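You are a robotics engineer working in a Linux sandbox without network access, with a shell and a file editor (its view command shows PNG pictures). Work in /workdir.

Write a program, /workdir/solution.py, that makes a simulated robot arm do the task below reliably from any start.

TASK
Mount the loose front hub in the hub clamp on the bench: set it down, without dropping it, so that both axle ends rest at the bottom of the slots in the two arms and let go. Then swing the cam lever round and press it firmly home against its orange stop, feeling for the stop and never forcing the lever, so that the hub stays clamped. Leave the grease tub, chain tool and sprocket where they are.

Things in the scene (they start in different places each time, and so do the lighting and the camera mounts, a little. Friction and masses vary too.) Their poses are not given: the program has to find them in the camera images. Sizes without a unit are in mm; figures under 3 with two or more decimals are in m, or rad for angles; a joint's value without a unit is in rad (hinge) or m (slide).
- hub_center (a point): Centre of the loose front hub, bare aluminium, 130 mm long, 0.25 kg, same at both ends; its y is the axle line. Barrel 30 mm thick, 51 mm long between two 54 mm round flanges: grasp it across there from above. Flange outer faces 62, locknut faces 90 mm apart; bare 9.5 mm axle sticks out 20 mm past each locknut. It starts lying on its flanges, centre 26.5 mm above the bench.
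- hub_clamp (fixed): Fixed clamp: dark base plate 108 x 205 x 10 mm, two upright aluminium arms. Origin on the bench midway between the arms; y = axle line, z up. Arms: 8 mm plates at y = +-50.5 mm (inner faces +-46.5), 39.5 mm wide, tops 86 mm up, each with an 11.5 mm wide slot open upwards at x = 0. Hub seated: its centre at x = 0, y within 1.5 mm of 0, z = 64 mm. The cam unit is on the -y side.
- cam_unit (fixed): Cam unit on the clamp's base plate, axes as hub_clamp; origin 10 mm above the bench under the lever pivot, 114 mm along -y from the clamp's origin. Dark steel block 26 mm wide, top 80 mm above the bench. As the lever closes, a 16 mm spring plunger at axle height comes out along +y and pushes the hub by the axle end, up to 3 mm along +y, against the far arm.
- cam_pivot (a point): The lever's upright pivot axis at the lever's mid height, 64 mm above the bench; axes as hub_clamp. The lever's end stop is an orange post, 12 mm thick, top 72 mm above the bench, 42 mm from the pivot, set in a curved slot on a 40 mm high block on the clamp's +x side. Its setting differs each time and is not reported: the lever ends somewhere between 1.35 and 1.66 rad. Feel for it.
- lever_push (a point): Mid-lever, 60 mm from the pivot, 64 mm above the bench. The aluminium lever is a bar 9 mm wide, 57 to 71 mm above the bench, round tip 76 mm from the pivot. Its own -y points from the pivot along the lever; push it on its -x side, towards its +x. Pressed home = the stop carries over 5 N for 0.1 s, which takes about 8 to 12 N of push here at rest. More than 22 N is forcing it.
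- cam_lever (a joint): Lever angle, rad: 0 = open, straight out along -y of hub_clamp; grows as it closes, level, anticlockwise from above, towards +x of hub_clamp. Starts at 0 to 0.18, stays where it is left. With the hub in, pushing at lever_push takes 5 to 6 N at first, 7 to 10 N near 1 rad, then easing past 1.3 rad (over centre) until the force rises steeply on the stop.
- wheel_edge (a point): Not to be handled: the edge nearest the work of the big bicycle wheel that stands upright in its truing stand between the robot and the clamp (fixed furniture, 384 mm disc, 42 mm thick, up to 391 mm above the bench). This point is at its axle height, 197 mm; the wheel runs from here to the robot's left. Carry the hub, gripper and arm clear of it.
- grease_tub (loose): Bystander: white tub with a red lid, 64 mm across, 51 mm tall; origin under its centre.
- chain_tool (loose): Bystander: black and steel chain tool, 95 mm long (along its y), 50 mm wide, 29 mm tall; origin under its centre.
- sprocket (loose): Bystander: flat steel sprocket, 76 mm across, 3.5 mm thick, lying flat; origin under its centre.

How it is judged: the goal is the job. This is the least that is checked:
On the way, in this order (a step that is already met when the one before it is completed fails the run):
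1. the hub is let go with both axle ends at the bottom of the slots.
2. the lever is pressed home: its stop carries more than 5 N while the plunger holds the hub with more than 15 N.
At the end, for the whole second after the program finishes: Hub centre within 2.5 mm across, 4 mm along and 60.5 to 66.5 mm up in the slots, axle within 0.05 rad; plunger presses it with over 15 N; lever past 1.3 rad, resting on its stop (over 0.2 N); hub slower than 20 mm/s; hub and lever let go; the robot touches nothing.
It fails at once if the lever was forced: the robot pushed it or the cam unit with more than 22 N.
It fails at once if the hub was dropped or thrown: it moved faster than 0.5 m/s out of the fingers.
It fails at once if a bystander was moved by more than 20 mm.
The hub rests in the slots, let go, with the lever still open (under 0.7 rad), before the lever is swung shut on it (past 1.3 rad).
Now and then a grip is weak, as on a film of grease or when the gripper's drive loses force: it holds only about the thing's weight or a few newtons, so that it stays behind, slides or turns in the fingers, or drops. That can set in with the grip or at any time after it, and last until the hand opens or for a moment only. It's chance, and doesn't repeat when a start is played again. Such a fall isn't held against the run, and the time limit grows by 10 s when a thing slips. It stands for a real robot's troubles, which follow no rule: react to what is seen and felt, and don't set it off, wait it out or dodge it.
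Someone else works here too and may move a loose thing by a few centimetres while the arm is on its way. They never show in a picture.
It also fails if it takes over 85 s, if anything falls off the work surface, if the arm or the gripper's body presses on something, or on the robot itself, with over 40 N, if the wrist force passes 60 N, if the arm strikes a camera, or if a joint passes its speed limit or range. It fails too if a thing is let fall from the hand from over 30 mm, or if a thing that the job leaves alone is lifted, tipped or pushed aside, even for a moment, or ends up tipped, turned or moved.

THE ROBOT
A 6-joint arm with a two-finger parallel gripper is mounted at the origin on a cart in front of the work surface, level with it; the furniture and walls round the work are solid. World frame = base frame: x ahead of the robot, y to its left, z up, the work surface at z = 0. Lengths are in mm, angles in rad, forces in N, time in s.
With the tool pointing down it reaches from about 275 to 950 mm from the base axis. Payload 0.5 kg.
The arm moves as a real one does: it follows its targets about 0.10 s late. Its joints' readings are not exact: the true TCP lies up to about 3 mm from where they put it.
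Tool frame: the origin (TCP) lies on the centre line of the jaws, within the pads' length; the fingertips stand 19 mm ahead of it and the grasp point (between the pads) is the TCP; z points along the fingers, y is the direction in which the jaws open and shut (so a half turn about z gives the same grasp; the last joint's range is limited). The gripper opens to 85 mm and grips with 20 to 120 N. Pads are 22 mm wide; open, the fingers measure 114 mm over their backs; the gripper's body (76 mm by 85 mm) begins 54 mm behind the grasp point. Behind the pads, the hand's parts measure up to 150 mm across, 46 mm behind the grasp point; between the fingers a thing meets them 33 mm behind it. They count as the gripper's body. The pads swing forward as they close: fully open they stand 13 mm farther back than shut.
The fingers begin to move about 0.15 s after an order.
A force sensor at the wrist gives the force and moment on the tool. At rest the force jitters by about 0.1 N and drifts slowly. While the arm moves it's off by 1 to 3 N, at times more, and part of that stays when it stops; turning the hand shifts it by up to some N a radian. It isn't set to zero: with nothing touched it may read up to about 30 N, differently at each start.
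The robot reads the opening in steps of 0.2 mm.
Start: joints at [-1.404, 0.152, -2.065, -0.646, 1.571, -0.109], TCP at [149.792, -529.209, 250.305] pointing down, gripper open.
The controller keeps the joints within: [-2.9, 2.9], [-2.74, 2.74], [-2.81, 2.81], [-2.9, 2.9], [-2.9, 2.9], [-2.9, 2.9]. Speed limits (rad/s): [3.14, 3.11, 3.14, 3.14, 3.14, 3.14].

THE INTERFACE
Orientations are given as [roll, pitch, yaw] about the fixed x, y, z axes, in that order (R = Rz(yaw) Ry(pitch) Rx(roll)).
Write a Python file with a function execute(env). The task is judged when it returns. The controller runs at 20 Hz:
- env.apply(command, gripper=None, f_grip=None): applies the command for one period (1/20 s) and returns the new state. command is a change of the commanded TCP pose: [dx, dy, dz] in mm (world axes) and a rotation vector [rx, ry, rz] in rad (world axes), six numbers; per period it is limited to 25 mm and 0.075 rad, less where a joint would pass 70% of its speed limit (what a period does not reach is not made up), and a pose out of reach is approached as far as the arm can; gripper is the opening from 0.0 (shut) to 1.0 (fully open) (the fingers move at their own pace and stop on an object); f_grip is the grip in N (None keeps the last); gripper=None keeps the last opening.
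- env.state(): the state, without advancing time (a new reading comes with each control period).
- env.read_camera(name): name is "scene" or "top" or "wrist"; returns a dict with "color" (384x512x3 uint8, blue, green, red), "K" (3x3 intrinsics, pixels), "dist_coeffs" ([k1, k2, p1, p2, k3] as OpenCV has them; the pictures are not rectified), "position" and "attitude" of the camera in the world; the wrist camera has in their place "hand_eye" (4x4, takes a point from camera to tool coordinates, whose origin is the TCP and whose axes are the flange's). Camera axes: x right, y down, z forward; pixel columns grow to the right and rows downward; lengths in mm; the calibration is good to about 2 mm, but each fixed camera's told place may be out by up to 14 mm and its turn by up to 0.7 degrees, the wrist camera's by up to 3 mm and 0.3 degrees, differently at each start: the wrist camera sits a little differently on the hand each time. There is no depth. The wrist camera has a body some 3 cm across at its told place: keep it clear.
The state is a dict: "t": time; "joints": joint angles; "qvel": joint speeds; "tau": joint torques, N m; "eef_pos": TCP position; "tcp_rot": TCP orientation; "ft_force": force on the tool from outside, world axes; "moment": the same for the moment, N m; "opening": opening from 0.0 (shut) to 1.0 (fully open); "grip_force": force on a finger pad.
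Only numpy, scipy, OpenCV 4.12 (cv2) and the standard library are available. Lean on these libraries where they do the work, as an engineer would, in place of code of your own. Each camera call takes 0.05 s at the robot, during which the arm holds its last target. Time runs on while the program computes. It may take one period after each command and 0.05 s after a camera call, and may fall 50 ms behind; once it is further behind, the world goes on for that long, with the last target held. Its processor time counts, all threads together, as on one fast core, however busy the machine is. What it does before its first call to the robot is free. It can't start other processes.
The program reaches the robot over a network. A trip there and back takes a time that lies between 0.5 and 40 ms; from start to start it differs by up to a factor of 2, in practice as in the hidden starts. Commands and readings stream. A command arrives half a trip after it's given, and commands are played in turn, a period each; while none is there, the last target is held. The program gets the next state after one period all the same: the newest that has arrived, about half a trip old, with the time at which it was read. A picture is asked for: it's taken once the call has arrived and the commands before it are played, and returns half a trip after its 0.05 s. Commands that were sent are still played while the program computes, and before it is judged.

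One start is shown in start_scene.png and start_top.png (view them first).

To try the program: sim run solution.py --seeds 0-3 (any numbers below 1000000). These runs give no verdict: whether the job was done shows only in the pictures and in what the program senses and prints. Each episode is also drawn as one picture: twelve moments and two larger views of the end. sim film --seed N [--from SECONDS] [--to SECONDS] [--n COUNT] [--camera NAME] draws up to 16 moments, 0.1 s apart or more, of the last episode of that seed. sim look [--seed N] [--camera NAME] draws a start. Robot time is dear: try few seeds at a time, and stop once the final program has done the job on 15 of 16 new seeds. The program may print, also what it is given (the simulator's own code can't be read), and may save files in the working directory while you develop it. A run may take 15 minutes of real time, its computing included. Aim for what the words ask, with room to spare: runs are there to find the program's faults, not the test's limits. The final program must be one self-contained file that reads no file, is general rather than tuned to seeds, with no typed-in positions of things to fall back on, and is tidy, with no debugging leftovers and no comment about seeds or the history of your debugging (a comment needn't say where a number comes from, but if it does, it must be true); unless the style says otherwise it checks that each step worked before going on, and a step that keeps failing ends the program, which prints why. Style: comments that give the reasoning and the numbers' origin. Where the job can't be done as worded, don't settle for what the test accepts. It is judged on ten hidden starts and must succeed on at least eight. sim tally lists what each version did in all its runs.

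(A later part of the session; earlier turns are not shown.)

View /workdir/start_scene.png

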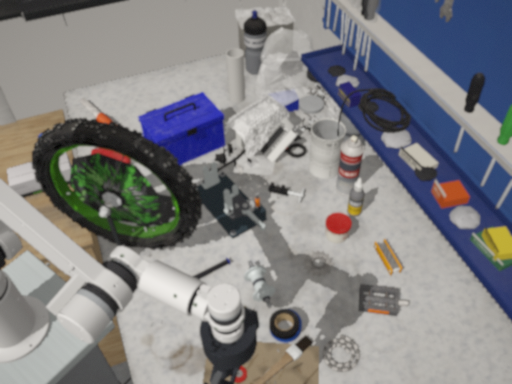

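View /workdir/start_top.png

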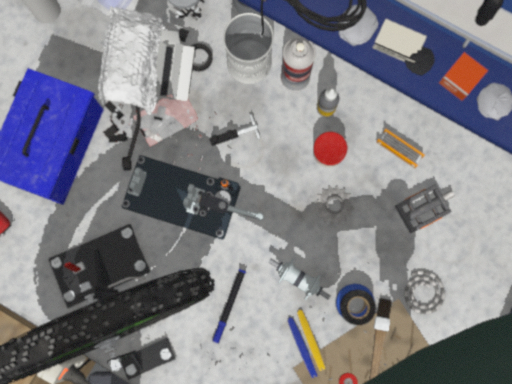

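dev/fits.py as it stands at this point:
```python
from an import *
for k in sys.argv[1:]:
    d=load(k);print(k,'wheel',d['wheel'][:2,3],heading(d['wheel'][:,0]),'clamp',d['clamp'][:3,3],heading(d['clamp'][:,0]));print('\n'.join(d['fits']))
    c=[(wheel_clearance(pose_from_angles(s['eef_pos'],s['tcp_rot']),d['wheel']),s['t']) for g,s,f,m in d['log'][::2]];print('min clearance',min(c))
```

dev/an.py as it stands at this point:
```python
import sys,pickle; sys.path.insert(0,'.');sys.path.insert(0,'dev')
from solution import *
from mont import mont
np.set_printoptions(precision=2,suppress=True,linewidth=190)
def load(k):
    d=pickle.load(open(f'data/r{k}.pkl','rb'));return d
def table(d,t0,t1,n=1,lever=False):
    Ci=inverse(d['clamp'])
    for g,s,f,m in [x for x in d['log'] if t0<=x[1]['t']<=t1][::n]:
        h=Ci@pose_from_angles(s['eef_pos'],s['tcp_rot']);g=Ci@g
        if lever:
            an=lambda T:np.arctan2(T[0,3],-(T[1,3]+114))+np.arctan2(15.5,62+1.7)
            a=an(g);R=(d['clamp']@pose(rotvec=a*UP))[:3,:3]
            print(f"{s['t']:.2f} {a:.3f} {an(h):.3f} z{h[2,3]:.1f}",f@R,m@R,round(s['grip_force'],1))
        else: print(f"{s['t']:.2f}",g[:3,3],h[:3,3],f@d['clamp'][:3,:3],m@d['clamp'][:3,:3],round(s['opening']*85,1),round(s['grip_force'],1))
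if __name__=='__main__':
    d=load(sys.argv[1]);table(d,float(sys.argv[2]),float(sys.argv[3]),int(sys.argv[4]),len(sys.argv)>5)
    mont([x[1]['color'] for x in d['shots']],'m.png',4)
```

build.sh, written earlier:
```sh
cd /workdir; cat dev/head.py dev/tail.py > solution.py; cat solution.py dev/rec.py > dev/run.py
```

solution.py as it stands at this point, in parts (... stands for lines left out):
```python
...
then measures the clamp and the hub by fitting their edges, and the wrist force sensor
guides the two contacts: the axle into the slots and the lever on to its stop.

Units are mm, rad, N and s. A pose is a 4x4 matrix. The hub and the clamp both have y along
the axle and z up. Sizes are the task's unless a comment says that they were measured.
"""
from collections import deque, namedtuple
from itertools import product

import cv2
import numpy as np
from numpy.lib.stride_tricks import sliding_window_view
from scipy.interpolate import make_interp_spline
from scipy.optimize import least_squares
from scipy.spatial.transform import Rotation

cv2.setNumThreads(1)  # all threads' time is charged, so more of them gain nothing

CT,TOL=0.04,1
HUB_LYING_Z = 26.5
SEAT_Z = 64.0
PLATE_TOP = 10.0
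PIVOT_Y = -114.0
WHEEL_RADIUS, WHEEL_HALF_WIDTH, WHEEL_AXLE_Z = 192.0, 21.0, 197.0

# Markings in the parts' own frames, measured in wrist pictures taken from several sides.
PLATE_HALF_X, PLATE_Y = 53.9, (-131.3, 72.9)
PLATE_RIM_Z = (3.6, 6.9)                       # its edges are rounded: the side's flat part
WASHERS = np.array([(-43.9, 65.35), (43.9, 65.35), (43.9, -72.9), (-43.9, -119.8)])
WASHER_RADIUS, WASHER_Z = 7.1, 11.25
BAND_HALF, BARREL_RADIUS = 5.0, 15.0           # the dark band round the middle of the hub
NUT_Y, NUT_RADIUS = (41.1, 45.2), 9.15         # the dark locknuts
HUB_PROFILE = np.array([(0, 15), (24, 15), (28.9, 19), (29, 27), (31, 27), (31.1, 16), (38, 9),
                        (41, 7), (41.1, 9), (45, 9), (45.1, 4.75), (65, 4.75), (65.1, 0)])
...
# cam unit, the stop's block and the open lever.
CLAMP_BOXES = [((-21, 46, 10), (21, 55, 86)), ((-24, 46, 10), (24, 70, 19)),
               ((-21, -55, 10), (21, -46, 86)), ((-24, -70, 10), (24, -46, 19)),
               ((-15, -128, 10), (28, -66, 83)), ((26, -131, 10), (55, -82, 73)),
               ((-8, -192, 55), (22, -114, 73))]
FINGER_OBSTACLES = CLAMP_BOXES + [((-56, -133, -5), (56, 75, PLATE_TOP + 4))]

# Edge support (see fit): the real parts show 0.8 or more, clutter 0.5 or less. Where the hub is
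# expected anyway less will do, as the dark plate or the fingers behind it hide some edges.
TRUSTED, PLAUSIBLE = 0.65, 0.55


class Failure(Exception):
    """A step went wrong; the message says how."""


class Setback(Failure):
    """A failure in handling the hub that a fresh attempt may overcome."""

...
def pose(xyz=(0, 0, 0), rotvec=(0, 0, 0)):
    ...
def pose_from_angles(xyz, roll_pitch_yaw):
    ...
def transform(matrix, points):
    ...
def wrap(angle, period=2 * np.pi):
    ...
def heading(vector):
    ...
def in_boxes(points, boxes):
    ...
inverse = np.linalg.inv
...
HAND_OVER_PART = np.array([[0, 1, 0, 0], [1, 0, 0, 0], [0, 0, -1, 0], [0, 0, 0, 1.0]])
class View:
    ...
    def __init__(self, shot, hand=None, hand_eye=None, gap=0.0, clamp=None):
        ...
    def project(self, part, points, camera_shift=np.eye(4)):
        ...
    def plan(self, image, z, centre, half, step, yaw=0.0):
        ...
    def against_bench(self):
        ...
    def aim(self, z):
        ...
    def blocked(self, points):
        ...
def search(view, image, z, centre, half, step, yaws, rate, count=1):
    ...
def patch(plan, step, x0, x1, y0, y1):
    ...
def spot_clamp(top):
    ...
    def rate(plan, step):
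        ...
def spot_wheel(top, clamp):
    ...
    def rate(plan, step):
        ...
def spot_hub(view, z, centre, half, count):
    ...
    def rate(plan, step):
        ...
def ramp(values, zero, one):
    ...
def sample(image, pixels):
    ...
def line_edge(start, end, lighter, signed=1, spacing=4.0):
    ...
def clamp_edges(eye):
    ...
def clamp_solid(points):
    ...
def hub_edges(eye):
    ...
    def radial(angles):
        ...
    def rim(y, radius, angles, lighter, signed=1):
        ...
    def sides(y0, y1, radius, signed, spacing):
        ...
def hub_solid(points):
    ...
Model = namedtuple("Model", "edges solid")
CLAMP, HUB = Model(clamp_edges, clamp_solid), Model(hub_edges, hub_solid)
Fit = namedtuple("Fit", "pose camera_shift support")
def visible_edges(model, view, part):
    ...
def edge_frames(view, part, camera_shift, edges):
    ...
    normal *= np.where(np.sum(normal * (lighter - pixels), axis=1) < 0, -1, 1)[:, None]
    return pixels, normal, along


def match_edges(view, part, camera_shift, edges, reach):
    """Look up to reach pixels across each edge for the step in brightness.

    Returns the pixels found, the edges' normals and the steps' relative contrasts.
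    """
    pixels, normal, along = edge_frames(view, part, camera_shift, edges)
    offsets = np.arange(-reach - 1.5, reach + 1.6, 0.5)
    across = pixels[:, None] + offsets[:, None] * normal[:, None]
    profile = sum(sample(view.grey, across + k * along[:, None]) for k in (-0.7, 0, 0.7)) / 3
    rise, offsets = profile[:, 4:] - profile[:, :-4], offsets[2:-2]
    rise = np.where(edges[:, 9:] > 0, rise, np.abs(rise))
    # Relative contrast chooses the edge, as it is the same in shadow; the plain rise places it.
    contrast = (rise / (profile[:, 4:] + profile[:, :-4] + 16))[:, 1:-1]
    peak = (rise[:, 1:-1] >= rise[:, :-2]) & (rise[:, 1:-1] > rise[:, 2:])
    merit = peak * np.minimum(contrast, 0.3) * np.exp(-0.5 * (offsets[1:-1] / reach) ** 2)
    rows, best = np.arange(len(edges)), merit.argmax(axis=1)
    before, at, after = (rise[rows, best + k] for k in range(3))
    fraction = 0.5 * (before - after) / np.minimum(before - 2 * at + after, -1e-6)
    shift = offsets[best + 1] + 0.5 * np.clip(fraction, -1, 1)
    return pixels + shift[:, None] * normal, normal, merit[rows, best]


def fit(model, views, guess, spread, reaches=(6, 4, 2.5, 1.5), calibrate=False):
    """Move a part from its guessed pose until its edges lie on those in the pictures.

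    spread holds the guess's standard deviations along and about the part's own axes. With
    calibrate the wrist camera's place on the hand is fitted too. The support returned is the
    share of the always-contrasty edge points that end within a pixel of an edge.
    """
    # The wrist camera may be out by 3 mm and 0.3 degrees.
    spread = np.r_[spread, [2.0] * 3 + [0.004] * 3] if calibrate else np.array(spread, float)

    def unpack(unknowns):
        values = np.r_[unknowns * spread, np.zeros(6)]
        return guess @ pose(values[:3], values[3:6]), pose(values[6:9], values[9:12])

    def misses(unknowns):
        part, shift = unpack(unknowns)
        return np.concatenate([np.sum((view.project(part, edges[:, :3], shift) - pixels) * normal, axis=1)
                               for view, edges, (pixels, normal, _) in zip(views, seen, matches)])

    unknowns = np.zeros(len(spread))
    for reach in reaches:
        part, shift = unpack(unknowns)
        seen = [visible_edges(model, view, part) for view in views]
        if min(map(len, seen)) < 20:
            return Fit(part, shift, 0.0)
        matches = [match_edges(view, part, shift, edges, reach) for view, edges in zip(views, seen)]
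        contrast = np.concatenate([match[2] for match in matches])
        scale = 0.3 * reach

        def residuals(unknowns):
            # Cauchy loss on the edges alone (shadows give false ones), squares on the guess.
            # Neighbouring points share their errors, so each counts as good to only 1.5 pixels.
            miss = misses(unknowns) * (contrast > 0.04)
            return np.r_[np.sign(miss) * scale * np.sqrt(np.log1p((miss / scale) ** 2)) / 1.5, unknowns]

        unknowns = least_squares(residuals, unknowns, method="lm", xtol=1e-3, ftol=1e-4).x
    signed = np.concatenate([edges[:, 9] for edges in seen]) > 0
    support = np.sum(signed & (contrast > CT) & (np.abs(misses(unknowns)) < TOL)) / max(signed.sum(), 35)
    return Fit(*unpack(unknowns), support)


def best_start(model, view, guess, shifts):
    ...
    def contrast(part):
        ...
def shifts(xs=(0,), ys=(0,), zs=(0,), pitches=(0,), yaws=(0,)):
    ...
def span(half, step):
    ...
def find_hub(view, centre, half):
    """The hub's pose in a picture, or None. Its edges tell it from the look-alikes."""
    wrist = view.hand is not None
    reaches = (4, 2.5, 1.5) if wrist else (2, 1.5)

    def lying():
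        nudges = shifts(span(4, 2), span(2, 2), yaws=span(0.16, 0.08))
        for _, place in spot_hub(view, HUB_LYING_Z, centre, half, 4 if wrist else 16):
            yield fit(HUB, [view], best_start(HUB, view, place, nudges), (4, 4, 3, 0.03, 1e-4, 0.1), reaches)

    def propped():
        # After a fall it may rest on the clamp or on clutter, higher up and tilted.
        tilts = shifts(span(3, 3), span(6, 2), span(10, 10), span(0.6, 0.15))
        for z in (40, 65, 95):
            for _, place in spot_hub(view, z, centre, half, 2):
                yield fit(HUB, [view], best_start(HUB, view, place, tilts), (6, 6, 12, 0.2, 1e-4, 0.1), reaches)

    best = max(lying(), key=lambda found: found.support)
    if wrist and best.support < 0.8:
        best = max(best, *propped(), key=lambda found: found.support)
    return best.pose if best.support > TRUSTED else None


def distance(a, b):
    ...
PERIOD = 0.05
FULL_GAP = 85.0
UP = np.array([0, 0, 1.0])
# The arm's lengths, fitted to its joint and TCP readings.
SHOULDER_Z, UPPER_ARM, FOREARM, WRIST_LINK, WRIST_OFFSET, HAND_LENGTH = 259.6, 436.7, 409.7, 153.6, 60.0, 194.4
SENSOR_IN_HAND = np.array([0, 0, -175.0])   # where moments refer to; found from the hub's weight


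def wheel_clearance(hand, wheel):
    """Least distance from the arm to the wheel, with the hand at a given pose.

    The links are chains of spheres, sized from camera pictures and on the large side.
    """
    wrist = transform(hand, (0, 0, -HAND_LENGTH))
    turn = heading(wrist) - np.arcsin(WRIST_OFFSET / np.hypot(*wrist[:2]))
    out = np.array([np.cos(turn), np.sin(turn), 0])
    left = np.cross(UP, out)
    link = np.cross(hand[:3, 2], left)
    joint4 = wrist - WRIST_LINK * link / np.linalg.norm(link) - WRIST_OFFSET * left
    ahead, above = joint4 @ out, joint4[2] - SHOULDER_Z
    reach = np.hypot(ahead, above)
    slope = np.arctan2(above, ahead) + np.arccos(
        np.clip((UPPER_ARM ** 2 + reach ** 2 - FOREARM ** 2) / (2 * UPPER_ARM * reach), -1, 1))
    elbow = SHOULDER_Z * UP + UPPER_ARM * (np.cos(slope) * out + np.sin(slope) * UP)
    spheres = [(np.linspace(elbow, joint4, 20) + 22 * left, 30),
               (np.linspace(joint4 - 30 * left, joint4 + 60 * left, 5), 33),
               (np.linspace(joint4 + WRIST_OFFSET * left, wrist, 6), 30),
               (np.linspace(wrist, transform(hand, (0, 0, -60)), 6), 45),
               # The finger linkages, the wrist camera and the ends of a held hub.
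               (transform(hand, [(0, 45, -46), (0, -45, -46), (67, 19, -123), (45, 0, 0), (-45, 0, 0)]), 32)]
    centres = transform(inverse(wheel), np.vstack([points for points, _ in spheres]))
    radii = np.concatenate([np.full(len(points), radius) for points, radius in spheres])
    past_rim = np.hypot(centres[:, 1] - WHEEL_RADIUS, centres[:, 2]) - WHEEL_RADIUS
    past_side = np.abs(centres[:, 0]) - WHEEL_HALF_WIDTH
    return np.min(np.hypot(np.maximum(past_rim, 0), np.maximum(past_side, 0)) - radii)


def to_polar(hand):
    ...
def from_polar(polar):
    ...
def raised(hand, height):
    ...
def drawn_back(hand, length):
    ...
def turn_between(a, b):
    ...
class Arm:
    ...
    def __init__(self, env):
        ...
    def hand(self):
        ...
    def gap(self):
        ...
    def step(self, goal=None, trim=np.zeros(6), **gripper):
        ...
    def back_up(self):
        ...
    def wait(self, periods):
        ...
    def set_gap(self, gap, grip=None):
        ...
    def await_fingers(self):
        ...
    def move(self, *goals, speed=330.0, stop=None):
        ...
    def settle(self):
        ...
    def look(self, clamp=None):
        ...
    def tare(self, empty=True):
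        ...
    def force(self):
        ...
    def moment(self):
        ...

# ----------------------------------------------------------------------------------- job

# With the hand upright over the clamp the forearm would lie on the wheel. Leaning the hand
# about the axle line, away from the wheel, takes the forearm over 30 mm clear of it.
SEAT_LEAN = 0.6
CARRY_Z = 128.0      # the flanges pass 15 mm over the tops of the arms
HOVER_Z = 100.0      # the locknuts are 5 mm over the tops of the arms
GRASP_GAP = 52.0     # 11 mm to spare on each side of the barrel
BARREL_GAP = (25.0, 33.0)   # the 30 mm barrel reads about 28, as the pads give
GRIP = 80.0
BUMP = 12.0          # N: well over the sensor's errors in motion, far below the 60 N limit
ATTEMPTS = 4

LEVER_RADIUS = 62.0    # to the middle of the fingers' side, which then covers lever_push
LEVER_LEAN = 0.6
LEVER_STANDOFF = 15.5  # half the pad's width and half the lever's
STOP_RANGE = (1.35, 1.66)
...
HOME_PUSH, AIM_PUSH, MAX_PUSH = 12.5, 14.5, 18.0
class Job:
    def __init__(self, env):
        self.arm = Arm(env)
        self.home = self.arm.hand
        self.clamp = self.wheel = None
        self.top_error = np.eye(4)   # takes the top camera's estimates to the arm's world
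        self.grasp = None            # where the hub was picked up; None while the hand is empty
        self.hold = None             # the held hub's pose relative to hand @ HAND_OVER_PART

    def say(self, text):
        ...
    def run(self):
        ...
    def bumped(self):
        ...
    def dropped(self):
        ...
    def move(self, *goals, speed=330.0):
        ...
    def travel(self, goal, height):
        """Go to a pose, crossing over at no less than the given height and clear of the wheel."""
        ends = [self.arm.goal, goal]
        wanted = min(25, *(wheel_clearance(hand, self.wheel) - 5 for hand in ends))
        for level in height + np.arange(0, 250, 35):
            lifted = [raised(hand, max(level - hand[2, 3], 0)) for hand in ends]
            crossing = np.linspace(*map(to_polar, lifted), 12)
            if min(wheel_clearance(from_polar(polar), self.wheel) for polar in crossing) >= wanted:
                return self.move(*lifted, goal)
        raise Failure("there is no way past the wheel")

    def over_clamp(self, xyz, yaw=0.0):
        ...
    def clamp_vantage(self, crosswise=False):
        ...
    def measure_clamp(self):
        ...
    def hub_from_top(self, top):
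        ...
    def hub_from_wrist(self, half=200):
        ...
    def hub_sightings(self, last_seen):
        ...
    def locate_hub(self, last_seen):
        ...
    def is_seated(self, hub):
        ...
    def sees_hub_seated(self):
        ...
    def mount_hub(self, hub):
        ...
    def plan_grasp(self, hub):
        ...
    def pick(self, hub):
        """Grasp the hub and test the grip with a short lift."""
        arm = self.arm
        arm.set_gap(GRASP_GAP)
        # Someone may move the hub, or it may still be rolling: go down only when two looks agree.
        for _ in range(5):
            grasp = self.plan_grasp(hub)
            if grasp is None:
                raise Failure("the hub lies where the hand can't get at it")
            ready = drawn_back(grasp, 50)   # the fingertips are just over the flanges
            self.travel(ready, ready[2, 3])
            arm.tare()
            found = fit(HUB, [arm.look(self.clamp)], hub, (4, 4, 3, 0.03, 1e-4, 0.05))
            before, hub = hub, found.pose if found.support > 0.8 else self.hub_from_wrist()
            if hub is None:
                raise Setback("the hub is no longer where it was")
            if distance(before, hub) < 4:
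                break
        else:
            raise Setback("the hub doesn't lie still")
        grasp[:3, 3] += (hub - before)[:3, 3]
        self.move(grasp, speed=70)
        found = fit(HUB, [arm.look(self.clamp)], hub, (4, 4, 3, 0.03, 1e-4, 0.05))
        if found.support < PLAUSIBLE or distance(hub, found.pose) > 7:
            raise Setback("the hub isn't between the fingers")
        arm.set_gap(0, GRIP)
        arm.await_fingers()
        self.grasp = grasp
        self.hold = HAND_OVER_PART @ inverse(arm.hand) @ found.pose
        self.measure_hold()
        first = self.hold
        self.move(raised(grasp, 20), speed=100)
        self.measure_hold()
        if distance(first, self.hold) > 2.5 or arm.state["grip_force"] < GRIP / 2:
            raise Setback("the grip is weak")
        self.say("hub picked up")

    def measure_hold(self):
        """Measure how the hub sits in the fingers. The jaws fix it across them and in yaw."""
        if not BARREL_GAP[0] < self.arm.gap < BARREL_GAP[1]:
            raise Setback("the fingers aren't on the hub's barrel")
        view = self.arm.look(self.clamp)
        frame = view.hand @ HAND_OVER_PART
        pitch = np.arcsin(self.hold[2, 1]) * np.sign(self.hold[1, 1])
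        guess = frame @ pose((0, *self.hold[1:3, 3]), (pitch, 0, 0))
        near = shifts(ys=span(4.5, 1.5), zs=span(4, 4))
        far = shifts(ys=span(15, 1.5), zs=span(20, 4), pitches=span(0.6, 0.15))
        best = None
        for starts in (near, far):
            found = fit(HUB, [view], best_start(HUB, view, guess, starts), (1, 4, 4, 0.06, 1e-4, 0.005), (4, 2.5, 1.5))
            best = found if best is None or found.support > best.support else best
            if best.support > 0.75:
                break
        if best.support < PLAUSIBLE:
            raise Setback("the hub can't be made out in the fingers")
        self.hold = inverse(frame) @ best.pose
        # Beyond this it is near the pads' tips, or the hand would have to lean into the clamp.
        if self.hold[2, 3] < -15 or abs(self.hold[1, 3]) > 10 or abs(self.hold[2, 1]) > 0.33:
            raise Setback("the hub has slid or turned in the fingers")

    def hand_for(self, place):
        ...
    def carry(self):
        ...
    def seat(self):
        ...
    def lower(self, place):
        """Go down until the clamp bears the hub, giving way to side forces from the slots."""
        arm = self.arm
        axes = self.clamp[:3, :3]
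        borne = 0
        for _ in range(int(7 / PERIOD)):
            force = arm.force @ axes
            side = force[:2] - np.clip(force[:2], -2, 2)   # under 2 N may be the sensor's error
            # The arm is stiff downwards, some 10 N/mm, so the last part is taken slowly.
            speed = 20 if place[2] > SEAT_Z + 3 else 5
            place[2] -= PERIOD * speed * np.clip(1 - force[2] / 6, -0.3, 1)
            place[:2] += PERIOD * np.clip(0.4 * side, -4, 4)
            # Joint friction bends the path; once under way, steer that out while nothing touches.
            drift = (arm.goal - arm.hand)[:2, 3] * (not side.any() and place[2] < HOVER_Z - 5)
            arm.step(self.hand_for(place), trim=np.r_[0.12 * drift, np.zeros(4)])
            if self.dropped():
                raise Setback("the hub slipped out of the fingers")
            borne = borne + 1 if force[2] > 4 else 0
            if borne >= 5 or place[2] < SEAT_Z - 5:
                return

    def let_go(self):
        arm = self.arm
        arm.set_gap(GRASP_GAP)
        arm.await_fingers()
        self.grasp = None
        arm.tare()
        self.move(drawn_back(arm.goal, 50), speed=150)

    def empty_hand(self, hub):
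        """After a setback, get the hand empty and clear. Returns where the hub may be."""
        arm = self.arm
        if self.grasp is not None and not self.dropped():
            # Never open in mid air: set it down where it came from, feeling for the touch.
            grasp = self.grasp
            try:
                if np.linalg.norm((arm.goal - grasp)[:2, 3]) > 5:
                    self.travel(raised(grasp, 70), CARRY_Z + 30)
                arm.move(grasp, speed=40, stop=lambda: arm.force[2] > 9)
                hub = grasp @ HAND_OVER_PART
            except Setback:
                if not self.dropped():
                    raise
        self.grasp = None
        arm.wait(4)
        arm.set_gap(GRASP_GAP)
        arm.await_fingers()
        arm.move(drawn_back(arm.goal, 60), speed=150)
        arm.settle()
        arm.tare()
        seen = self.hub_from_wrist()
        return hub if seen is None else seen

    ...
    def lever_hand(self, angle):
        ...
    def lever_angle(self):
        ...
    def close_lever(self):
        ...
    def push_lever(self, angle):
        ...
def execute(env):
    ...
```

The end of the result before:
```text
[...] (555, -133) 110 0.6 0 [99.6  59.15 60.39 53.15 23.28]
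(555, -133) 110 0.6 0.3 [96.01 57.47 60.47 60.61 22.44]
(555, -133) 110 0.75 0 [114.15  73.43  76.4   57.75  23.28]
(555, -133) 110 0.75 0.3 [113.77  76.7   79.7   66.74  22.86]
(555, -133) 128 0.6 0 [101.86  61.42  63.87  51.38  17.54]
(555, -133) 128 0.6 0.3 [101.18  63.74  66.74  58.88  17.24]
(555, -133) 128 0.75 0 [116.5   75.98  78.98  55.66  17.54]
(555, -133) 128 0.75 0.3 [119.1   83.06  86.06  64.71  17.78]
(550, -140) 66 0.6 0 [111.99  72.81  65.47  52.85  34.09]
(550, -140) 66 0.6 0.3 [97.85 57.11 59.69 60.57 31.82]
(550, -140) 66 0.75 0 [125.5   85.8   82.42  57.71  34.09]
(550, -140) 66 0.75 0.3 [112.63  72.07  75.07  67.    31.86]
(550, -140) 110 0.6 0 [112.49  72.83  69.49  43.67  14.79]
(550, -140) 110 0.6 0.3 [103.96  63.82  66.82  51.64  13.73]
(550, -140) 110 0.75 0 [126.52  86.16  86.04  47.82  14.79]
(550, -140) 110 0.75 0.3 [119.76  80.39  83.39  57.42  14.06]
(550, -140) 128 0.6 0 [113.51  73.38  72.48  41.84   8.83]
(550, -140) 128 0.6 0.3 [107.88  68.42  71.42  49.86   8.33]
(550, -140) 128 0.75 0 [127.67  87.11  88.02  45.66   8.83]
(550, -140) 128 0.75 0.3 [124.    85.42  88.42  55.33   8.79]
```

```bash
cd /workdir; python3 - <<'E'
s=open('dev/head.py').read()
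s=s.replace("CT,TOL=0.04,1\n","")
s=s.replace("contrast = np.concatenate([match[2] for match in matches])","clear = np.concatenate([match[2] for match in matches])").replace("misses(unknowns) * (contrast > 0.04)","misses(unknowns) * clear")
s=s.replace("signed & (contrast > CT) & (np.abs(misses(unknowns)) < TOL)","signed & clear & (np.abs(misses(unknowns)) < 0.7)")
s=s.replace("the steps' relative contrasts.","which steps were clear enough.").replace("normal, merit[rows, best]","normal, merit[rows, best] > 0.04")
s=s.replace("that end within a pixel of an edge.","that end within 0.7 pixels of an edge.")
a=s.index("# Edge support");b=s.index("class Failure")
s=s[:a]+'''# Levels of edge support (see fit). The real parts show 0.75 or more and clutter about 0.5 at
# best. Where the hub is expected anyway, less will do: a dark background hides some edges.
CERTAIN, TRUSTED, PLAUSIBLE = 0.75, 0.63, 0.5


'''+s[b:]
open('dev/head.py','w').write(s)
s=open('dev/tail.py').read()
s=s.replace("best.support < 0.8:","best.support < CERTAIN:").replace("found.support > 0.8 else","found.support > TRUSTED else")
s=s.replace("def wheel_clearance(hand, wheel):","def wheel_clearance(hand, wheel, carrying=False):")
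s=s.replace('''               # The finger linkages, the wrist camera and the ends of a held hub.
               (transform(hand, [(0, 45, -46), (0, -45, -46), (67, 19, -123), (45, 0, 0), (-45, 0, 0)]), 32)]
''','''               (transform(hand, [(0, 45, -46), (0, -45, -46), (0, 0, 0)]), 35),   # the fingers
               (transform(hand, [(67, 19, -123)]), 30)]                           # the wrist camera
    if carrying:
        spheres.append((transform(hand, [(45, 0, 0), (-45, 0, 0)]), 32))
''')
s=s.replace('''        wanted = min(25, *(wheel_clearance(hand, self.wheel) - 5 for hand in ends))
''','''        clearance = partial(wheel_clearance, wheel=self.wheel, carrying=self.grasp is not None)
        wanted = min(25, *(clearance(hand) - 5 for hand in ends))
''').replace("min(wheel_clearance(from_polar(polar), self.wheel) for","min(clearance(from_polar(polar)) for")
a=s.index("        near = shifts(ys");b=s.index("        self.hold = inverse(frame)")
s=s[:a]+'''        # Mostly it is as it was; only if that fits badly is a slide or a turn looked for.
        best = fit(HUB, [view], best_start(HUB, view, guess, shifts(ys=span(3, 1.5), zs=span(4, 4))),
                   (1, 4, 4, 0.012, 1e-4, 0.005), (4, 2.5, 1.5))
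        if best.support < CERTAIN:
            starts = shifts(ys=span(15, 1.5), zs=span(20, 4), pitches=span(0.6, 0.15))
            slid = fit(HUB, [view], best_start(HUB, view, guess, starts), (1, 4, 4, 0.1, 1e-4, 0.005), (4, 2.5, 1.5))
            best = slid if slid.support > best.support + 0.05 else best
        if best.support < PLAUSIBLE:
            self.hold = None
            raise Setback("the hub can't be made out in the fingers")
'''+s[b:]
a=s.index("    def empty_hand");b=s.index("        self.grasp = None\n        arm.wait(4)")
s=s[:a]+'''    def put_back(self):
        """Set a badly held hub down where it came from, feeling for the touch."""
        arm = self.arm
        # How much lower than at the grasp it may hang.
        sag = 45 if self.hold is None else max(-self.hold[2, 3], 0) + 65 * abs(self.hold[2, 1])
        if np.linalg.norm((arm.goal - self.grasp)[:2, 3]) > 5:
            self.travel(raised(self.grasp, sag + 10), CARRY_Z + sag)
        # Under the lightest grip a tilted hub pivots level on touching, rather than falling later.
        arm.set_gap(0, 20)
        borne = 0
        while borne < 4 and arm.goal[2, 3] > self.grasp[2, 3] - 1 and not self.dropped():
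            arm.step(raised(arm.goal, -PERIOD * 12 * np.clip(1 - arm.force[2] / 8, -0.3, 1)))
            borne = borne + 1 if arm.force[2] > 6 else 0

    def empty_hand(self, hub):
        """After a setback, get the hand empty and clear. Returns where the hub may be."""
        arm = self.arm
        if self.grasp is not None and not self.dropped():
            try:
                self.put_back()
                hub = self.grasp @ HAND_OVER_PART
            except Setback:
                if not self.dropped():   # never open the hand in mid air
                    raise
'''+s[b:]
s=s.replace('''        self.move(raised(grasp, 20), speed=100)
        self.measure_hold()''','''        self.move(raised(grasp, 20), speed=100)
        self.measure_hold()''')
open('dev/tail.py','w').write(s)
s=open('dev/head.py').read().replace("from itertools","from functools import partial\nfrom itertools");open('dev/head.py','w').write(s)
E
sh dev/build.sh
cat > dev/inj1.py <<'E'

# fault injection: (1) declare the hold bad after the first carry; (2) aim 2.5 mm off along and 2 mm across
_carry=Job.carry
def carry(self):
    _carry(self)
    self.n=getattr(self,'n',0)+1
    if self.n==1: raise Setback('TEST bad hold')
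Job.carry=carry
_hf=Job.hand_for
Job.hand_for=lambda self,p:_hf(self,np.array(p,float)+(2.0,2.5,0))
Job.close_lever=lambda self:None
E
cat > dev/inj2.py <<'E'

# fault injection: lay the hub askew on the plate between the arms, then search from scratch
_mount=Job.mount_hub
def mount(self,hub):
    self.pick(self.locate_hub(hub))
    self.grasp=self.clamp@pose((-5,0,37),(0,0,1.2))
    T=self.clamp@pose((0,0,0),(0,0,1.3))
    goal=pose((*self.clamp[:2,3],37))@pose(rotvec=.6*self.clamp[:3,1])@pose(rotvec=(heading(self.clamp[:,0])-.0)*UP)
    # hub turned 0.9 rad, lying half off the plate beside the cam unit
    hubp=self.clamp@pose((95,-40,26.5),(0,0,-0.15))
    self.grasp=hubp@pose(rotvec=(0,.3,0))@pose((0,0,1))@HAND_OVER_PART
    self.grasp=self.over_clamp((18,0,37.5))@pose()@inverse(self.hold)@HAND_OVER_PART if False else None
Job.mount_hub=_mount
E
rm dev/inj2.py; cat solution.py dev/inj1.py dev/rec.py > dev/run1.py; sim run dev/run1.py --seeds 5
```

```text
seed 5: ran (38.46 s, 2.49 s of it while the program computed)
  peaks (forces smoothed over 0.04 s; joint_speed as a share of its limit): {'wrist_N': 12.61, 'joint_speed': 0.38}
  printed:
    rec 13861
      5.8 s  clamp measured, edge support 0.93
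     12.8 s  hub picked up
     14.8 s  TEST bad hold; starting over
     25.4 s  hub picked up
     29.6 s  the hub stopped short of the slots' bottoms; lifting it to try again
     36.2 s  the hub rests in the slots
     37.1 s  done: the hub is clamped
seed 5 drawn, picture: /workdir/pics/film_9_5.png
1 run
```

```bash
cd /workdir; python3 dev/fits.py 13861 | tail -14; python3 dev/an.py 13861 16.5 19 3;  python3 dev/an.py 13861 28.2 35 2
```

```text
20.0 hub 0.91 clampframe [ -52.23 -306.61   24.74] [ 0.188 -0.982 -0.005] hand [ -3.09   0.58 -60.89] [ 0.002 -1.     0.009]
21.1 hub 0.85 clampframe [ -52.2  -306.65   24.81] [ 0.186 -0.983 -0.01 ] hand [   0.57   -0.4  -102.  ] [-0.002 -1.    -0.003]
22.4 hub 0.89 clampframe [ -52.06 -306.71   25.06] [ 0.188 -0.982 -0.004] hand [  0.37   0.21 -50.12] [ 0.002 -1.     0.009]
23.9 hub 1.00 clampframe [ -52.05 -306.78   25.35] [ 0.183 -0.983 -0.003] hand [ 0.34  0.65 -1.27] [-0.002 -1.     0.01 ]
24.5 hub 1.00 clampframe [ -51.76 -306.74   25.15] [-0.185  0.983  0.003] hand [-0.27  0.85 -1.99] [ 0.     1.    -0.008]
25.4 hub 1.00 clampframe [ -51.93 -306.24   45.04] [-0.186  0.983  0.004] hand [-0.27  0.86 -2.05] [ 0.     1.    -0.008]
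27.4 hub 0.85 clampframe [  1.7    1.68 129.17] [ 0.     1.    -0.001] hand [-0.18  0.82 -2.08] [ 0.001  1.    -0.01 ]
28.5 hub 1.00 clampframe [  2.25   2.19 100.45] [0.001 1.    0.002] hand [-0.29  0.82 -2.08] [ 0.    1.   -0.01]
29.6 hub 1.00 clampframe [ 0.56  2.32 87.33] [0.001 1.    0.008] hand [-0.62  0.75 -1.96] [-0.002  1.    -0.005]
31.3 hub 1.00 clampframe [  2.24   1.38 100.42] [ 0.002  1.    -0.   ] hand [-0.26  0.87 -2.1 ] [-0.     1.    -0.006]
34.5 hub 1.00 clampframe [ 0.7   0.11 62.76] [0.001 1.    0.001] hand [-0.32  0.81 -2.08] [ 0.     1.    -0.008]
36.2 hub 0.92 clampframe [ 0.37  0.05 62.76] [ 0.001  1.    -0.003] hand [ -1.39   0.61 -53.66] [ 0.002  1.    -0.01 ]
37.1 hub 0.93 clampframe [ 0.44  0.28 62.7 ] [0.006 1.    0.01 ] hand [ 28.52  15.63 -70.3 ] [-0.001  1.     0.009]
min clearance (np.float64(31.72852569028929), 7.75)
16.52 [ -49.49 -306.23   38.9 ] [ -48.57 -305.72   40.21] [ 0.47  0.17 -3.27] [-46.92  81.1   13.75] 27.9 78.9
16.68 [ -49.49 -306.23   38.9 ] [ -47.97 -306.32   40.37] [-0.05  0.27 -2.25] [-28.7    2.53  -2.31] 27.9 78.9
16.82 [ -49.49 -306.23   38.9 ] [ -48.31 -306.72   40.3 ] [-0.21 -0.17 -1.99] [  2.7  -41.48  -2.91] 27.9 78.9
16.98 [ -49.49 -306.23   37.1 ] [ -48.42 -306.91   40.26] [-0.1  -0.12 -2.03] [-1.46 -0.55 -2.24] 27.9 78.9
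17.12 [ -49.49 -306.23   35.3 ] [ -48.78 -306.8    37.91] [ 0.2  -0.17 -2.04] [ 6.21 45.79  1.81] 27.9 78.9
17.27 [ -49.49 -306.23   33.5 ] [ -49.26 -306.63   35.2 ] [ 0.18 -0.02 -2.26] [12.53 27.88 -0.31] 27.9 78.9
17.43 [ -49.49 -306.23   31.7 ] [ -49.5  -306.5    33.12] [-0.05 -0.09 -1.78] [  7.39 -13.91   0.03] 27.9 78.9
17.57 [ -49.48 -306.23   29.9 ] [ -49.74 -306.41   31.15] [ 0.07 -0.33 -2.01] [44.7  -4.48  9.66] 27.9 78.9
17.73 [ -49.48 -306.23   28.1 ] [ -49.98 -306.29   29.19] [-0.3  -0.38 -2.71] [ 62.77 -62.22   6.36] 27.9 78.9
17.88 [ -49.48 -306.23   26.3 ] [ -50.21 -306.19   27.27] [-0.37 -0.35 -2.5 ] [ 46.8  -69.98   8.71] 27.9 78.9
18.02 [ -49.48 -306.23   24.94] [ -49.33 -306.55   26.98] [-2.76  1.7   9.79] [15.95 77.16  5.41] 27.9 80.4
18.18 [ -49.48 -306.23   24.94] [ -49.   -306.69   26.98] [-2.77  2.13 11.51] [44.51 75.22  8.09] 27.9 80.4
18.32 [ -49.48 -306.23   24.94] [ -49.   -306.7    26.98] [-3.07  2.23 11.51] [36.79 51.87  4.43] 27.9 80.4
18.48 [ -49.48 -306.23   24.94] [ -49.55 -306.49   25.84] [ 0.02 -0.26 -0.15] [35.51 14.35  7.08] 44.7 0.0
18.62 [ -49.48 -306.23   24.94] [ -49.81 -306.39   25.33] [ 0.03 -0.11 -0.17] [8.73 0.29 5.14] 52.0 0.0
18.77 [ -49.48 -306.24   25.88] [ -49.56 -306.51   25.37] [-0.01 -0.29 -0.03] [38.51 -1.25  6.26] 52.0 0.0
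18.93 [ -49.46 -306.34   34.31] [ -50.68 -305.99   26.28] [-0.37 -0.2  -0.46] [ 26.73 -79.53  13.13] 52.0 0.0
28.21 [  3.32   1.66 101.61] [  3.73   1.36 102.08] [-0.25 -0.23 -2.18] [ 315.35 -374.78  313.23] 27.9 78.9
28.31 [  3.32   1.66 101.61] [  3.76   1.36 102.08] [-0.24 -0.18 -2.21] [ 308.95 -371.77  324.12] 27.9 78.9
28.41 [  3.32   1.66 101.61] [  3.77   1.36 102.09] [-0.19 -0.19 -2.08] [ 308.34 -375.21  321.49] 27.9 78.9
28.58 [  3.4    1.66 100.54] [  3.42   1.34 101.82] [-0.19 -0.09  0.01] [ 15.71 -24.   -10.79] 27.9 78.9
28.68 [ 3.4   1.66 98.55] [  3.94   1.4  101.54] [-0.34  0.05 -0.02] [ -5.64 -39.71  -1.47] 27.9 78.9
28.78 [ 3.4   1.66 96.58] [ 4.02  1.41 99.68] [-0.52 -0.41  0.27] [ 59.92 -85.36 -49.  ] 27.9 78.9
28.88 [ 3.4   1.66 94.67] [ 3.67  1.37 97.1 ] [-0.15 -0.25 -0.04] [ 23.91 -16.6   -8.7 ] 27.9 78.9
28.98 [ 3.4   1.66 92.67] [ 3.44  1.33 94.8 ] [-0.31 -0.34  0.07] [ 48.18 -43.63 -44.97] 27.9 78.9
29.08 [ 3.4   1.66 90.68] [ 3.41  1.33 92.77] [-0.22 -0.07 -0.06] [ 10.85 -25.4   -4.07] 27.9 78.9
29.18 [ 3.4   1.66 88.68] [ 3.35  1.37 90.84] [ 0.01 -0.02 -0.24] [ 9.33 23.84 -6.47] 27.9 79.1
29.28 [ 3.4   1.66 87.27] [ 2.92  1.48 89.41] [-4.33 -0.12  7.3 ] [264.81 -44.08 220.24] 27.9 79.7
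29.38 [ 3.26  1.66 87.79] [ 2.5   1.55 88.79] [-7.22 -0.22 10.74] [454.12 -69.66 334.9 ] 27.9 79.7
29.48 [ 3.06  1.66 88.39] [ 2.32  1.57 88.67] [-6.74  0.08  9.39] [427.7  -57.62 304.13] 27.9 79.6
29.66 [ 2.97  1.66 89.06] [ 2.02  1.54 88.47] [-6.14  0.27  8.11] [393.61 -57.06 261.91] 27.9 79.5
29.76 [ 2.97  1.66 90.94] [ 2.01  1.53 88.47] [-6.3   0.31  7.96] [361.86 -51.05 278.86] 27.9 79.5
29.86 [ 2.97  1.66 93.81] [ 1.6   1.47 88.53] [-5.68  0.59  7.35] [343.89 -63.82 260.64] 27.9 79.1
29.96 [ 2.97  1.66 96.68] [ 1.19  1.35 90.27] [-0.47 -0.6   0.27] [ 73.34 -42.69 -24.38] 27.9 79.0
30.06 [ 2.97  1.66 99.17] [ 0.56  1.3  94.04] [0.3  0.06 0.02] [-3.72 27.05 11.89] 27.9 79.0
30.16 [  2.97   1.66 100.17] [ 1.07  1.36 97.74] [-0.56  0.59  0.33] [ -71.09 -113.69   47.51] 27.9 79.0
30.26 [  2.97   1.66 100.17] [ 2.18  1.36 99.78] [-0.01  0.14  0.34] [-14.42 -47.33  17.37] 27.9 79.0
30.36 [  2.97   1.66 100.17] [  2.48   1.35 100.17] [0.05 0.15 0.09] [-9.7  -8.42  0.22] 27.9 79.0
30.46 [  2.97   1.66 100.17] [  2.57   1.34 100.28] [-0.18  0.16 -0.17] [-10.84 -14.68  -4.11] 27.9 79.0
30.56 [  3.13   1.38 100.44] [  2.73   1.24 100.43] [-0.16  0.26 -0.15] [-27.32 -22.48  10.24] 27.9 79.0
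30.66 [  3.29   1.1  100.72] [  2.97   1.05 100.72] [0.07 0.33 0.13] [-36.56 -14.44  22.21] 27.9 79.0
30.76 [  3.46   0.82 100.99] [  3.29   0.85 101.37] [ 0.12  0.37 -0.04] [-34.77  16.71  18.86] 27.9 79.0
30.86 [  3.62   0.54 101.27] [  3.54   0.64 101.81] [0.06 0.33 0.19] [-38.06 -12.98  24.72] 27.9 79.0
30.96 [  3.62   0.54 101.27] [  3.64   0.54 101.98] [ 0.08  0.07 -0.15] [7.05 7.49 0.52] 27.9 79.0
31.06 [  3.62   0.54 101.27] [  3.63   0.5  101.99] [ 0.09  0.   -0.13] [ 21.85   9.83 -14.36] 27.9 79.0
31.16 [  3.62   0.54 101.27] [  3.62   0.51 101.98] [ 0.02  0.16 -0.28] [-1.72 22.92  3.39] 27.9 79.0
31.26 [  3.62   0.54 101.27] [  3.62   0.49 101.99] [-0.06  0.18 -0.25] [-3.24 -2.22  8.28] 27.9 79.0
31.44 [  3.4    0.42 100.58] [  3.62   0.5  101.99] [0.06 0.03 0.08] [-12.96  10.23   5.43] 27.9 79.0
31.54 [ 3.4   0.42 98.59] [  3.63   0.48 102.  ] [ 0.04 -0.   -0.07] [-1.59 14.99  3.68] 27.9 79.0
31.64 [ 3.4   0.42 96.6 ] [  4.69   0.6  102.09] [-0.32 -0.43 -0.25] [ 48.32 -11.18 -30.01] 27.9 79.0
31.74 [ 3.4   0.42 94.6 ] [  5.62   0.7  100.97] [ 0.3  -0.19  0.19] [  8.45  54.14 -16.46] 27.9 79.0
31.84 [ 3.4   0.42 92.68] [ 5.62  0.69 98.13] [ 0.24 -0.23  0.22] [ 15.64  28.24 -10.46] 27.9 79.0
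31.94 [ 3.4   0.42 90.88] [ 3.92  0.53 94.55] [ 0.1  -0.51  0.56] [ 48.82 -27.16 -33.78] 27.9 79.0
32.04 [ 3.4   0.42 89.  ] [ 2.6   0.38 91.76] [ 0.42 -0.06  0.37] [-14.13  45.75  13.46] 27.9 79.0
32.14 [ 3.4   0.42 87.13] [ 2.22  0.31 89.6 ] [-0.21 -0.46  0.19] [ 41.27 -20.48 -23.47] 27.9 79.0
32.24 [ 3.4   0.42 85.21] [ 2.33  0.23 87.58] [ 0.1  -2.17  0.53] [-6.17 54.31 -5.83] 27.9 79.0
32.34 [ 3.4   0.4  83.48] [ 2.44  0.19 85.55] [ 0.24 -3.19  1.17] [-8.7  14.67  7.58] 27.9 79.0
32.44 [ 3.4   0.35 81.92] [ 2.37  0.15 83.75] [ 0.28 -3.98  0.77] [ 36.49  64.91 -25.22] 27.9 79.0
32.54 [ 3.4   0.28 80.25] [ 2.31  0.16 82.13] [ 0.21 -4.09  1.41] [ 30.29   0.41 -19.64] 27.9 79.0
32.64 [ 3.4   0.19 78.75] [ 2.06  0.14 80.44] [-0.24 -3.93  1.6 ] [ 27.28  12.26 -37.38] 27.9 79.0
32.74 [ 3.4   0.12 77.22] [ 2.03  0.13 78.88] [-0.77 -3.95  1.38] [ 55.65 -28.94 -65.11] 27.9 79.0
32.84 [ 3.4   0.04 75.59] [ 2.02  0.16 77.34] [-0.35 -3.79  0.96] [ 25.51  82.86 -45.78] 27.9 79.0
32.94 [ 3.4  -0.02 73.9 ] [ 2.02  0.14 75.69] [-0.79 -4.2   1.06] [ 79.55  31.59 -65.47] 27.9 79.0
33.04 [ 3.4  -0.1  72.25] [ 2.02  0.13 73.98] [-1.01 -3.67  1.41] [  2.99  -6.76 -37.91] 27.9 79.0
33.14 [ 3.4  -0.18 70.66] [ 2.05  0.14 72.38] [-0.87 -3.99  1.33] [ 52.6   14.26 -61.85] 27.9 79.0
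33.24 [ 3.4  -0.26 69.1 ] [ 2.02  0.12 70.76] [-0.67 -3.06  0.95] [ 31.38  90.04 -45.97] 27.9 79.0
33.34 [ 3.4  -0.28 68.06] [ 2.02  0.12 69.21] [-0.98 -2.08  1.3 ] [ 16.51   8.59 -51.09] 27.9 79.0
33.44 [ 3.4  -0.29 67.65] [ 2.03  0.1  68.39] [-1.12 -1.54  0.72] [ 57.99 -25.84 -81.98] 27.9 79.0
33.54 [ 3.4  -0.29 67.21] [ 2.04  0.05 67.96] [-1.31 -0.45  0.55] [ 18.96 -15.78 -51.26] 27.9 79.0
33.64 [ 3.4  -0.29 66.76] [ 2.02 -0.13 67.31] [-0.86  0.05  0.57] [-15.48   9.63 -28.24] 27.9 79.0
33.74 [ 3.4  -0.29 66.3 ] [ 2.02 -0.41 66.61] [-0.56 -0.26  0.39] [ 25.57  -9.82 -38.09] 27.9 79.0
33.84 [ 3.4  -0.29 65.84] [ 1.93 -0.61 65.86] [ 0.44 -0.57  0.4 ] [ 64.81  51.44 -40.65] 27.9 79.0
33.94 [ 3.4  -0.29 65.37] [ 1.95 -0.69 65.22] [ 0.04 -0.35  0.22] [ 33.47   4.33 -32.03] 27.9 79.0
34.04 [ 3.4  -0.29 64.9 ] [ 2.09 -0.7  64.69] [-3.81 -0.1   1.52] [ -7.87   6.9  -15.04] 27.9 79.0
34.14 [ 3.32 -0.29 64.53] [ 2.16 -0.7  64.3 ] [-6.16  0.11  2.59] [ 11.97 -23.03  25.42] 27.9 79.2
34.24 [ 3.11 -0.29 64.4 ] [ 2.17 -0.71 64.31] [-8.41 -0.25  6.41] [ 24.17 -12.15  34.79] 27.9 79.2
34.34 [ 2.85 -0.29 64.43] [ 2.16 -0.72 64.3 ] [-8.46 -0.33  6.29] [ 28.9  -12.63  27.46] 27.9 79.2
34.52 [ 2.59 -0.29 64.46] [ 2.17 -0.7  64.31] [-8.4  -0.34  6.29] [26.91  0.98 21.85] 27.9 79.2
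34.62 [ 2.59 -0.29 64.46] [ 2.16 -0.71 64.31] [-8.43 -0.31  6.17] [25.97  7.45 28.02] 27.9 79.2
34.73 [ 2.59 -0.29 64.46] [ 3.57 -0.66 64.6 ] [-4.99  0.27 -1.03] [ -24.05 -125.28   24.43] 37.3 0.0
34.83 [ 2.59 -0.29 64.46] [ 4.11 -0.63 64.89] [-0.15 -0.03  2.21] [-0.37  1.1  -0.43] 51.3 0.0
34.92 [ 2.59 -0.29 64.46] [ 4.1  -0.69 64.87] [-0.13 -0.04  2.29] [-8.35 -9.07 -9.37] 52.0 0.0
```

```bash
cd /workdir; python3 - <<'E'
s=open('dev/tail.py').read()
a=s.index("    def put_back");b=s.index("    def empty_hand")
s=s[:a]+'''    def put_back(self):
        """Set a badly held hub down where it came from, feeling for the touch."""
        arm = self.arm
        goal = self.grasp
        spare = 45   # how much lower than at the grasp it may hang, if that can't be seen
        if self.hold is not None:
            # Turn the hand so that the hub lands level, if the wheel leaves room for that.
            level = self.picked_from @ inverse(self.hold) @ HAND_OVER_PART
            if wheel_clearance(level, self.wheel) > 10:
                goal, spare = level, 6
        if np.linalg.norm((arm.goal - goal)[:2, 3]) > 30:
            self.travel(raised(goal, 50), CARRY_Z + spare)
        self.move(raised(goal, spare), speed=80)
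        borne = 0
        while borne < 4 and arm.goal[2, 3] > self.grasp[2, 3] - 2 and not self.dropped():
            arm.step(raised(arm.goal, -PERIOD * 12 * np.clip(1 - arm.force[2] / 8, -0.3, 1)))
            borne = borne + 1 if arm.force[2] > 6 else 0

'''+s[b:]
s=s.replace("hub = self.grasp @ HAND_OVER_PART","hub = self.picked_from")
s=s.replace('''        self.measure_hold()
        first = self.hold
''','''        self.picked_from = found.pose
        self.measure_hold()
        first = self.hold
        self.picked_from = arm.hand @ HAND_OVER_PART @ first   # as the closing jaws have left it
''')
s=s.replace('''        self.grasp = None            # where the hub was picked up; None while the hand is empty
''','''        self.grasp = None            # the hand's pose at the grasp; None while the hand is empty
        self.picked_from = None      # the hub's pose at the grasp
''')
s=s.replace('''        self.hold = HAND_OVER_PART @ inverse(arm.hand) @ found.pose
        self.picked_from = found.pose
        self.measure_hold()
        first = self.hold
        self.picked_from = arm.hand @ HAND_OVER_PART @ first   # as the closing jaws have left it
''','''        # The hub is the same end for end and all round: name its axes after the hand's.
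        frame = arm.hand @ HAND_OVER_PART
        seen = inverse(frame) @ found.pose
        self.hold = pose((0, *seen[1:3, 3]), (np.arcsin(seen[2, 1]) * np.sign(seen[1, 1]), 0, 0))
        self.picked_from = frame @ self.hold
        self.measure_hold()
        first = self.hold
''')
s=s.replace('''        pitch = np.arcsin(self.hold[2, 1]) * np.sign(self.hold[1, 1])
        guess = frame @ pose((0, *self.hold[1:3, 3]), (pitch, 0, 0))
''','''        guess = frame @ pose((0, *self.hold[1:3, 3]), (np.arcsin(self.hold[2, 1]), 0, 0))
''')
s=s.replace("HOVER_Z = 100.0      # the locknuts are 5 mm over the tops of the arms","HOVER_Z = 106.0      # the locknuts are 11 mm over them: room for the descent to straighten")
s=s.replace("np.clip(0.4 * side, -4, 4)","np.clip(0.7 * side, -5, 5)")
s=s.replace("            borne = borne + 1 if force[2] > 4 else 0\n            if borne >= 5","            # A slanting force comes from a slope that still leads down.\n            borne = borne + 1 if force[2] > max(4, 2 * np.linalg.norm(force[:2])) else 0\n            if borne >= 5")
open('dev/tail.py','w').write(s)
E
sh dev/build.sh
cat > dev/inj2.py <<'E'

# test: lay the hub down gently somewhere else, forget it, and search for it from the clamp
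_mount=Job.mount_hub
def mount(self,hub):
    for xyz,yaw,roll in (((105,-130,26),0.2,0.15),((-75,-215,26),-0.3,0.0)):
        self.pick(self.locate_hub(hub))
        self.picked_from=self.clamp@pose(xyz,(0,0,yaw))@pose(rotvec=(0,roll,0))
        self.grasp=self.picked_from@inverse(self.hold)@HAND_OVER_PART
        self.say('clearance %.0f'%wheel_clearance(self.grasp,self.wheel))
        if wheel_clearance(self.grasp,self.wheel)<0: raise Failure('test place too tight')
        self.empty_hand(None);self.travel(self.clamp_vantage(),CARRY_Z);hub=None;self.say('TEST lost')
    _mount(self,None)
Job.mount_hub=mount
Job.close_lever=lambda self:None
E
cat solution.py dev/inj2.py dev/rec.py > dev/run1.py; sim run dev/run1.py --seeds 6
```

```text
seed 6: ran (70.28 s, 9.02 s of it while the program computed)
  peaks (forces smoothed over 0.04 s; joint_speed as a share of its limit): {'wrist_N': 8.74, 'joint_speed': 0.44}
  printed:
    rec 31891
      5.7 s  clamp measured, edge support 0.98
     13.8 s  hub picked up
     13.8 s  clearance 32
     20.9 s  TEST lost
     35.5 s  hub picked up
     35.5 s  clearance 10
     46.4 s  TEST lost
     59.4 s  hub picked up
     67.8 s  the hub rests in the slots
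     68.9 s  done: the hub is clamped
seed 6 drawn, picture: /workdir/pics/film_10_6.png
1 run
```

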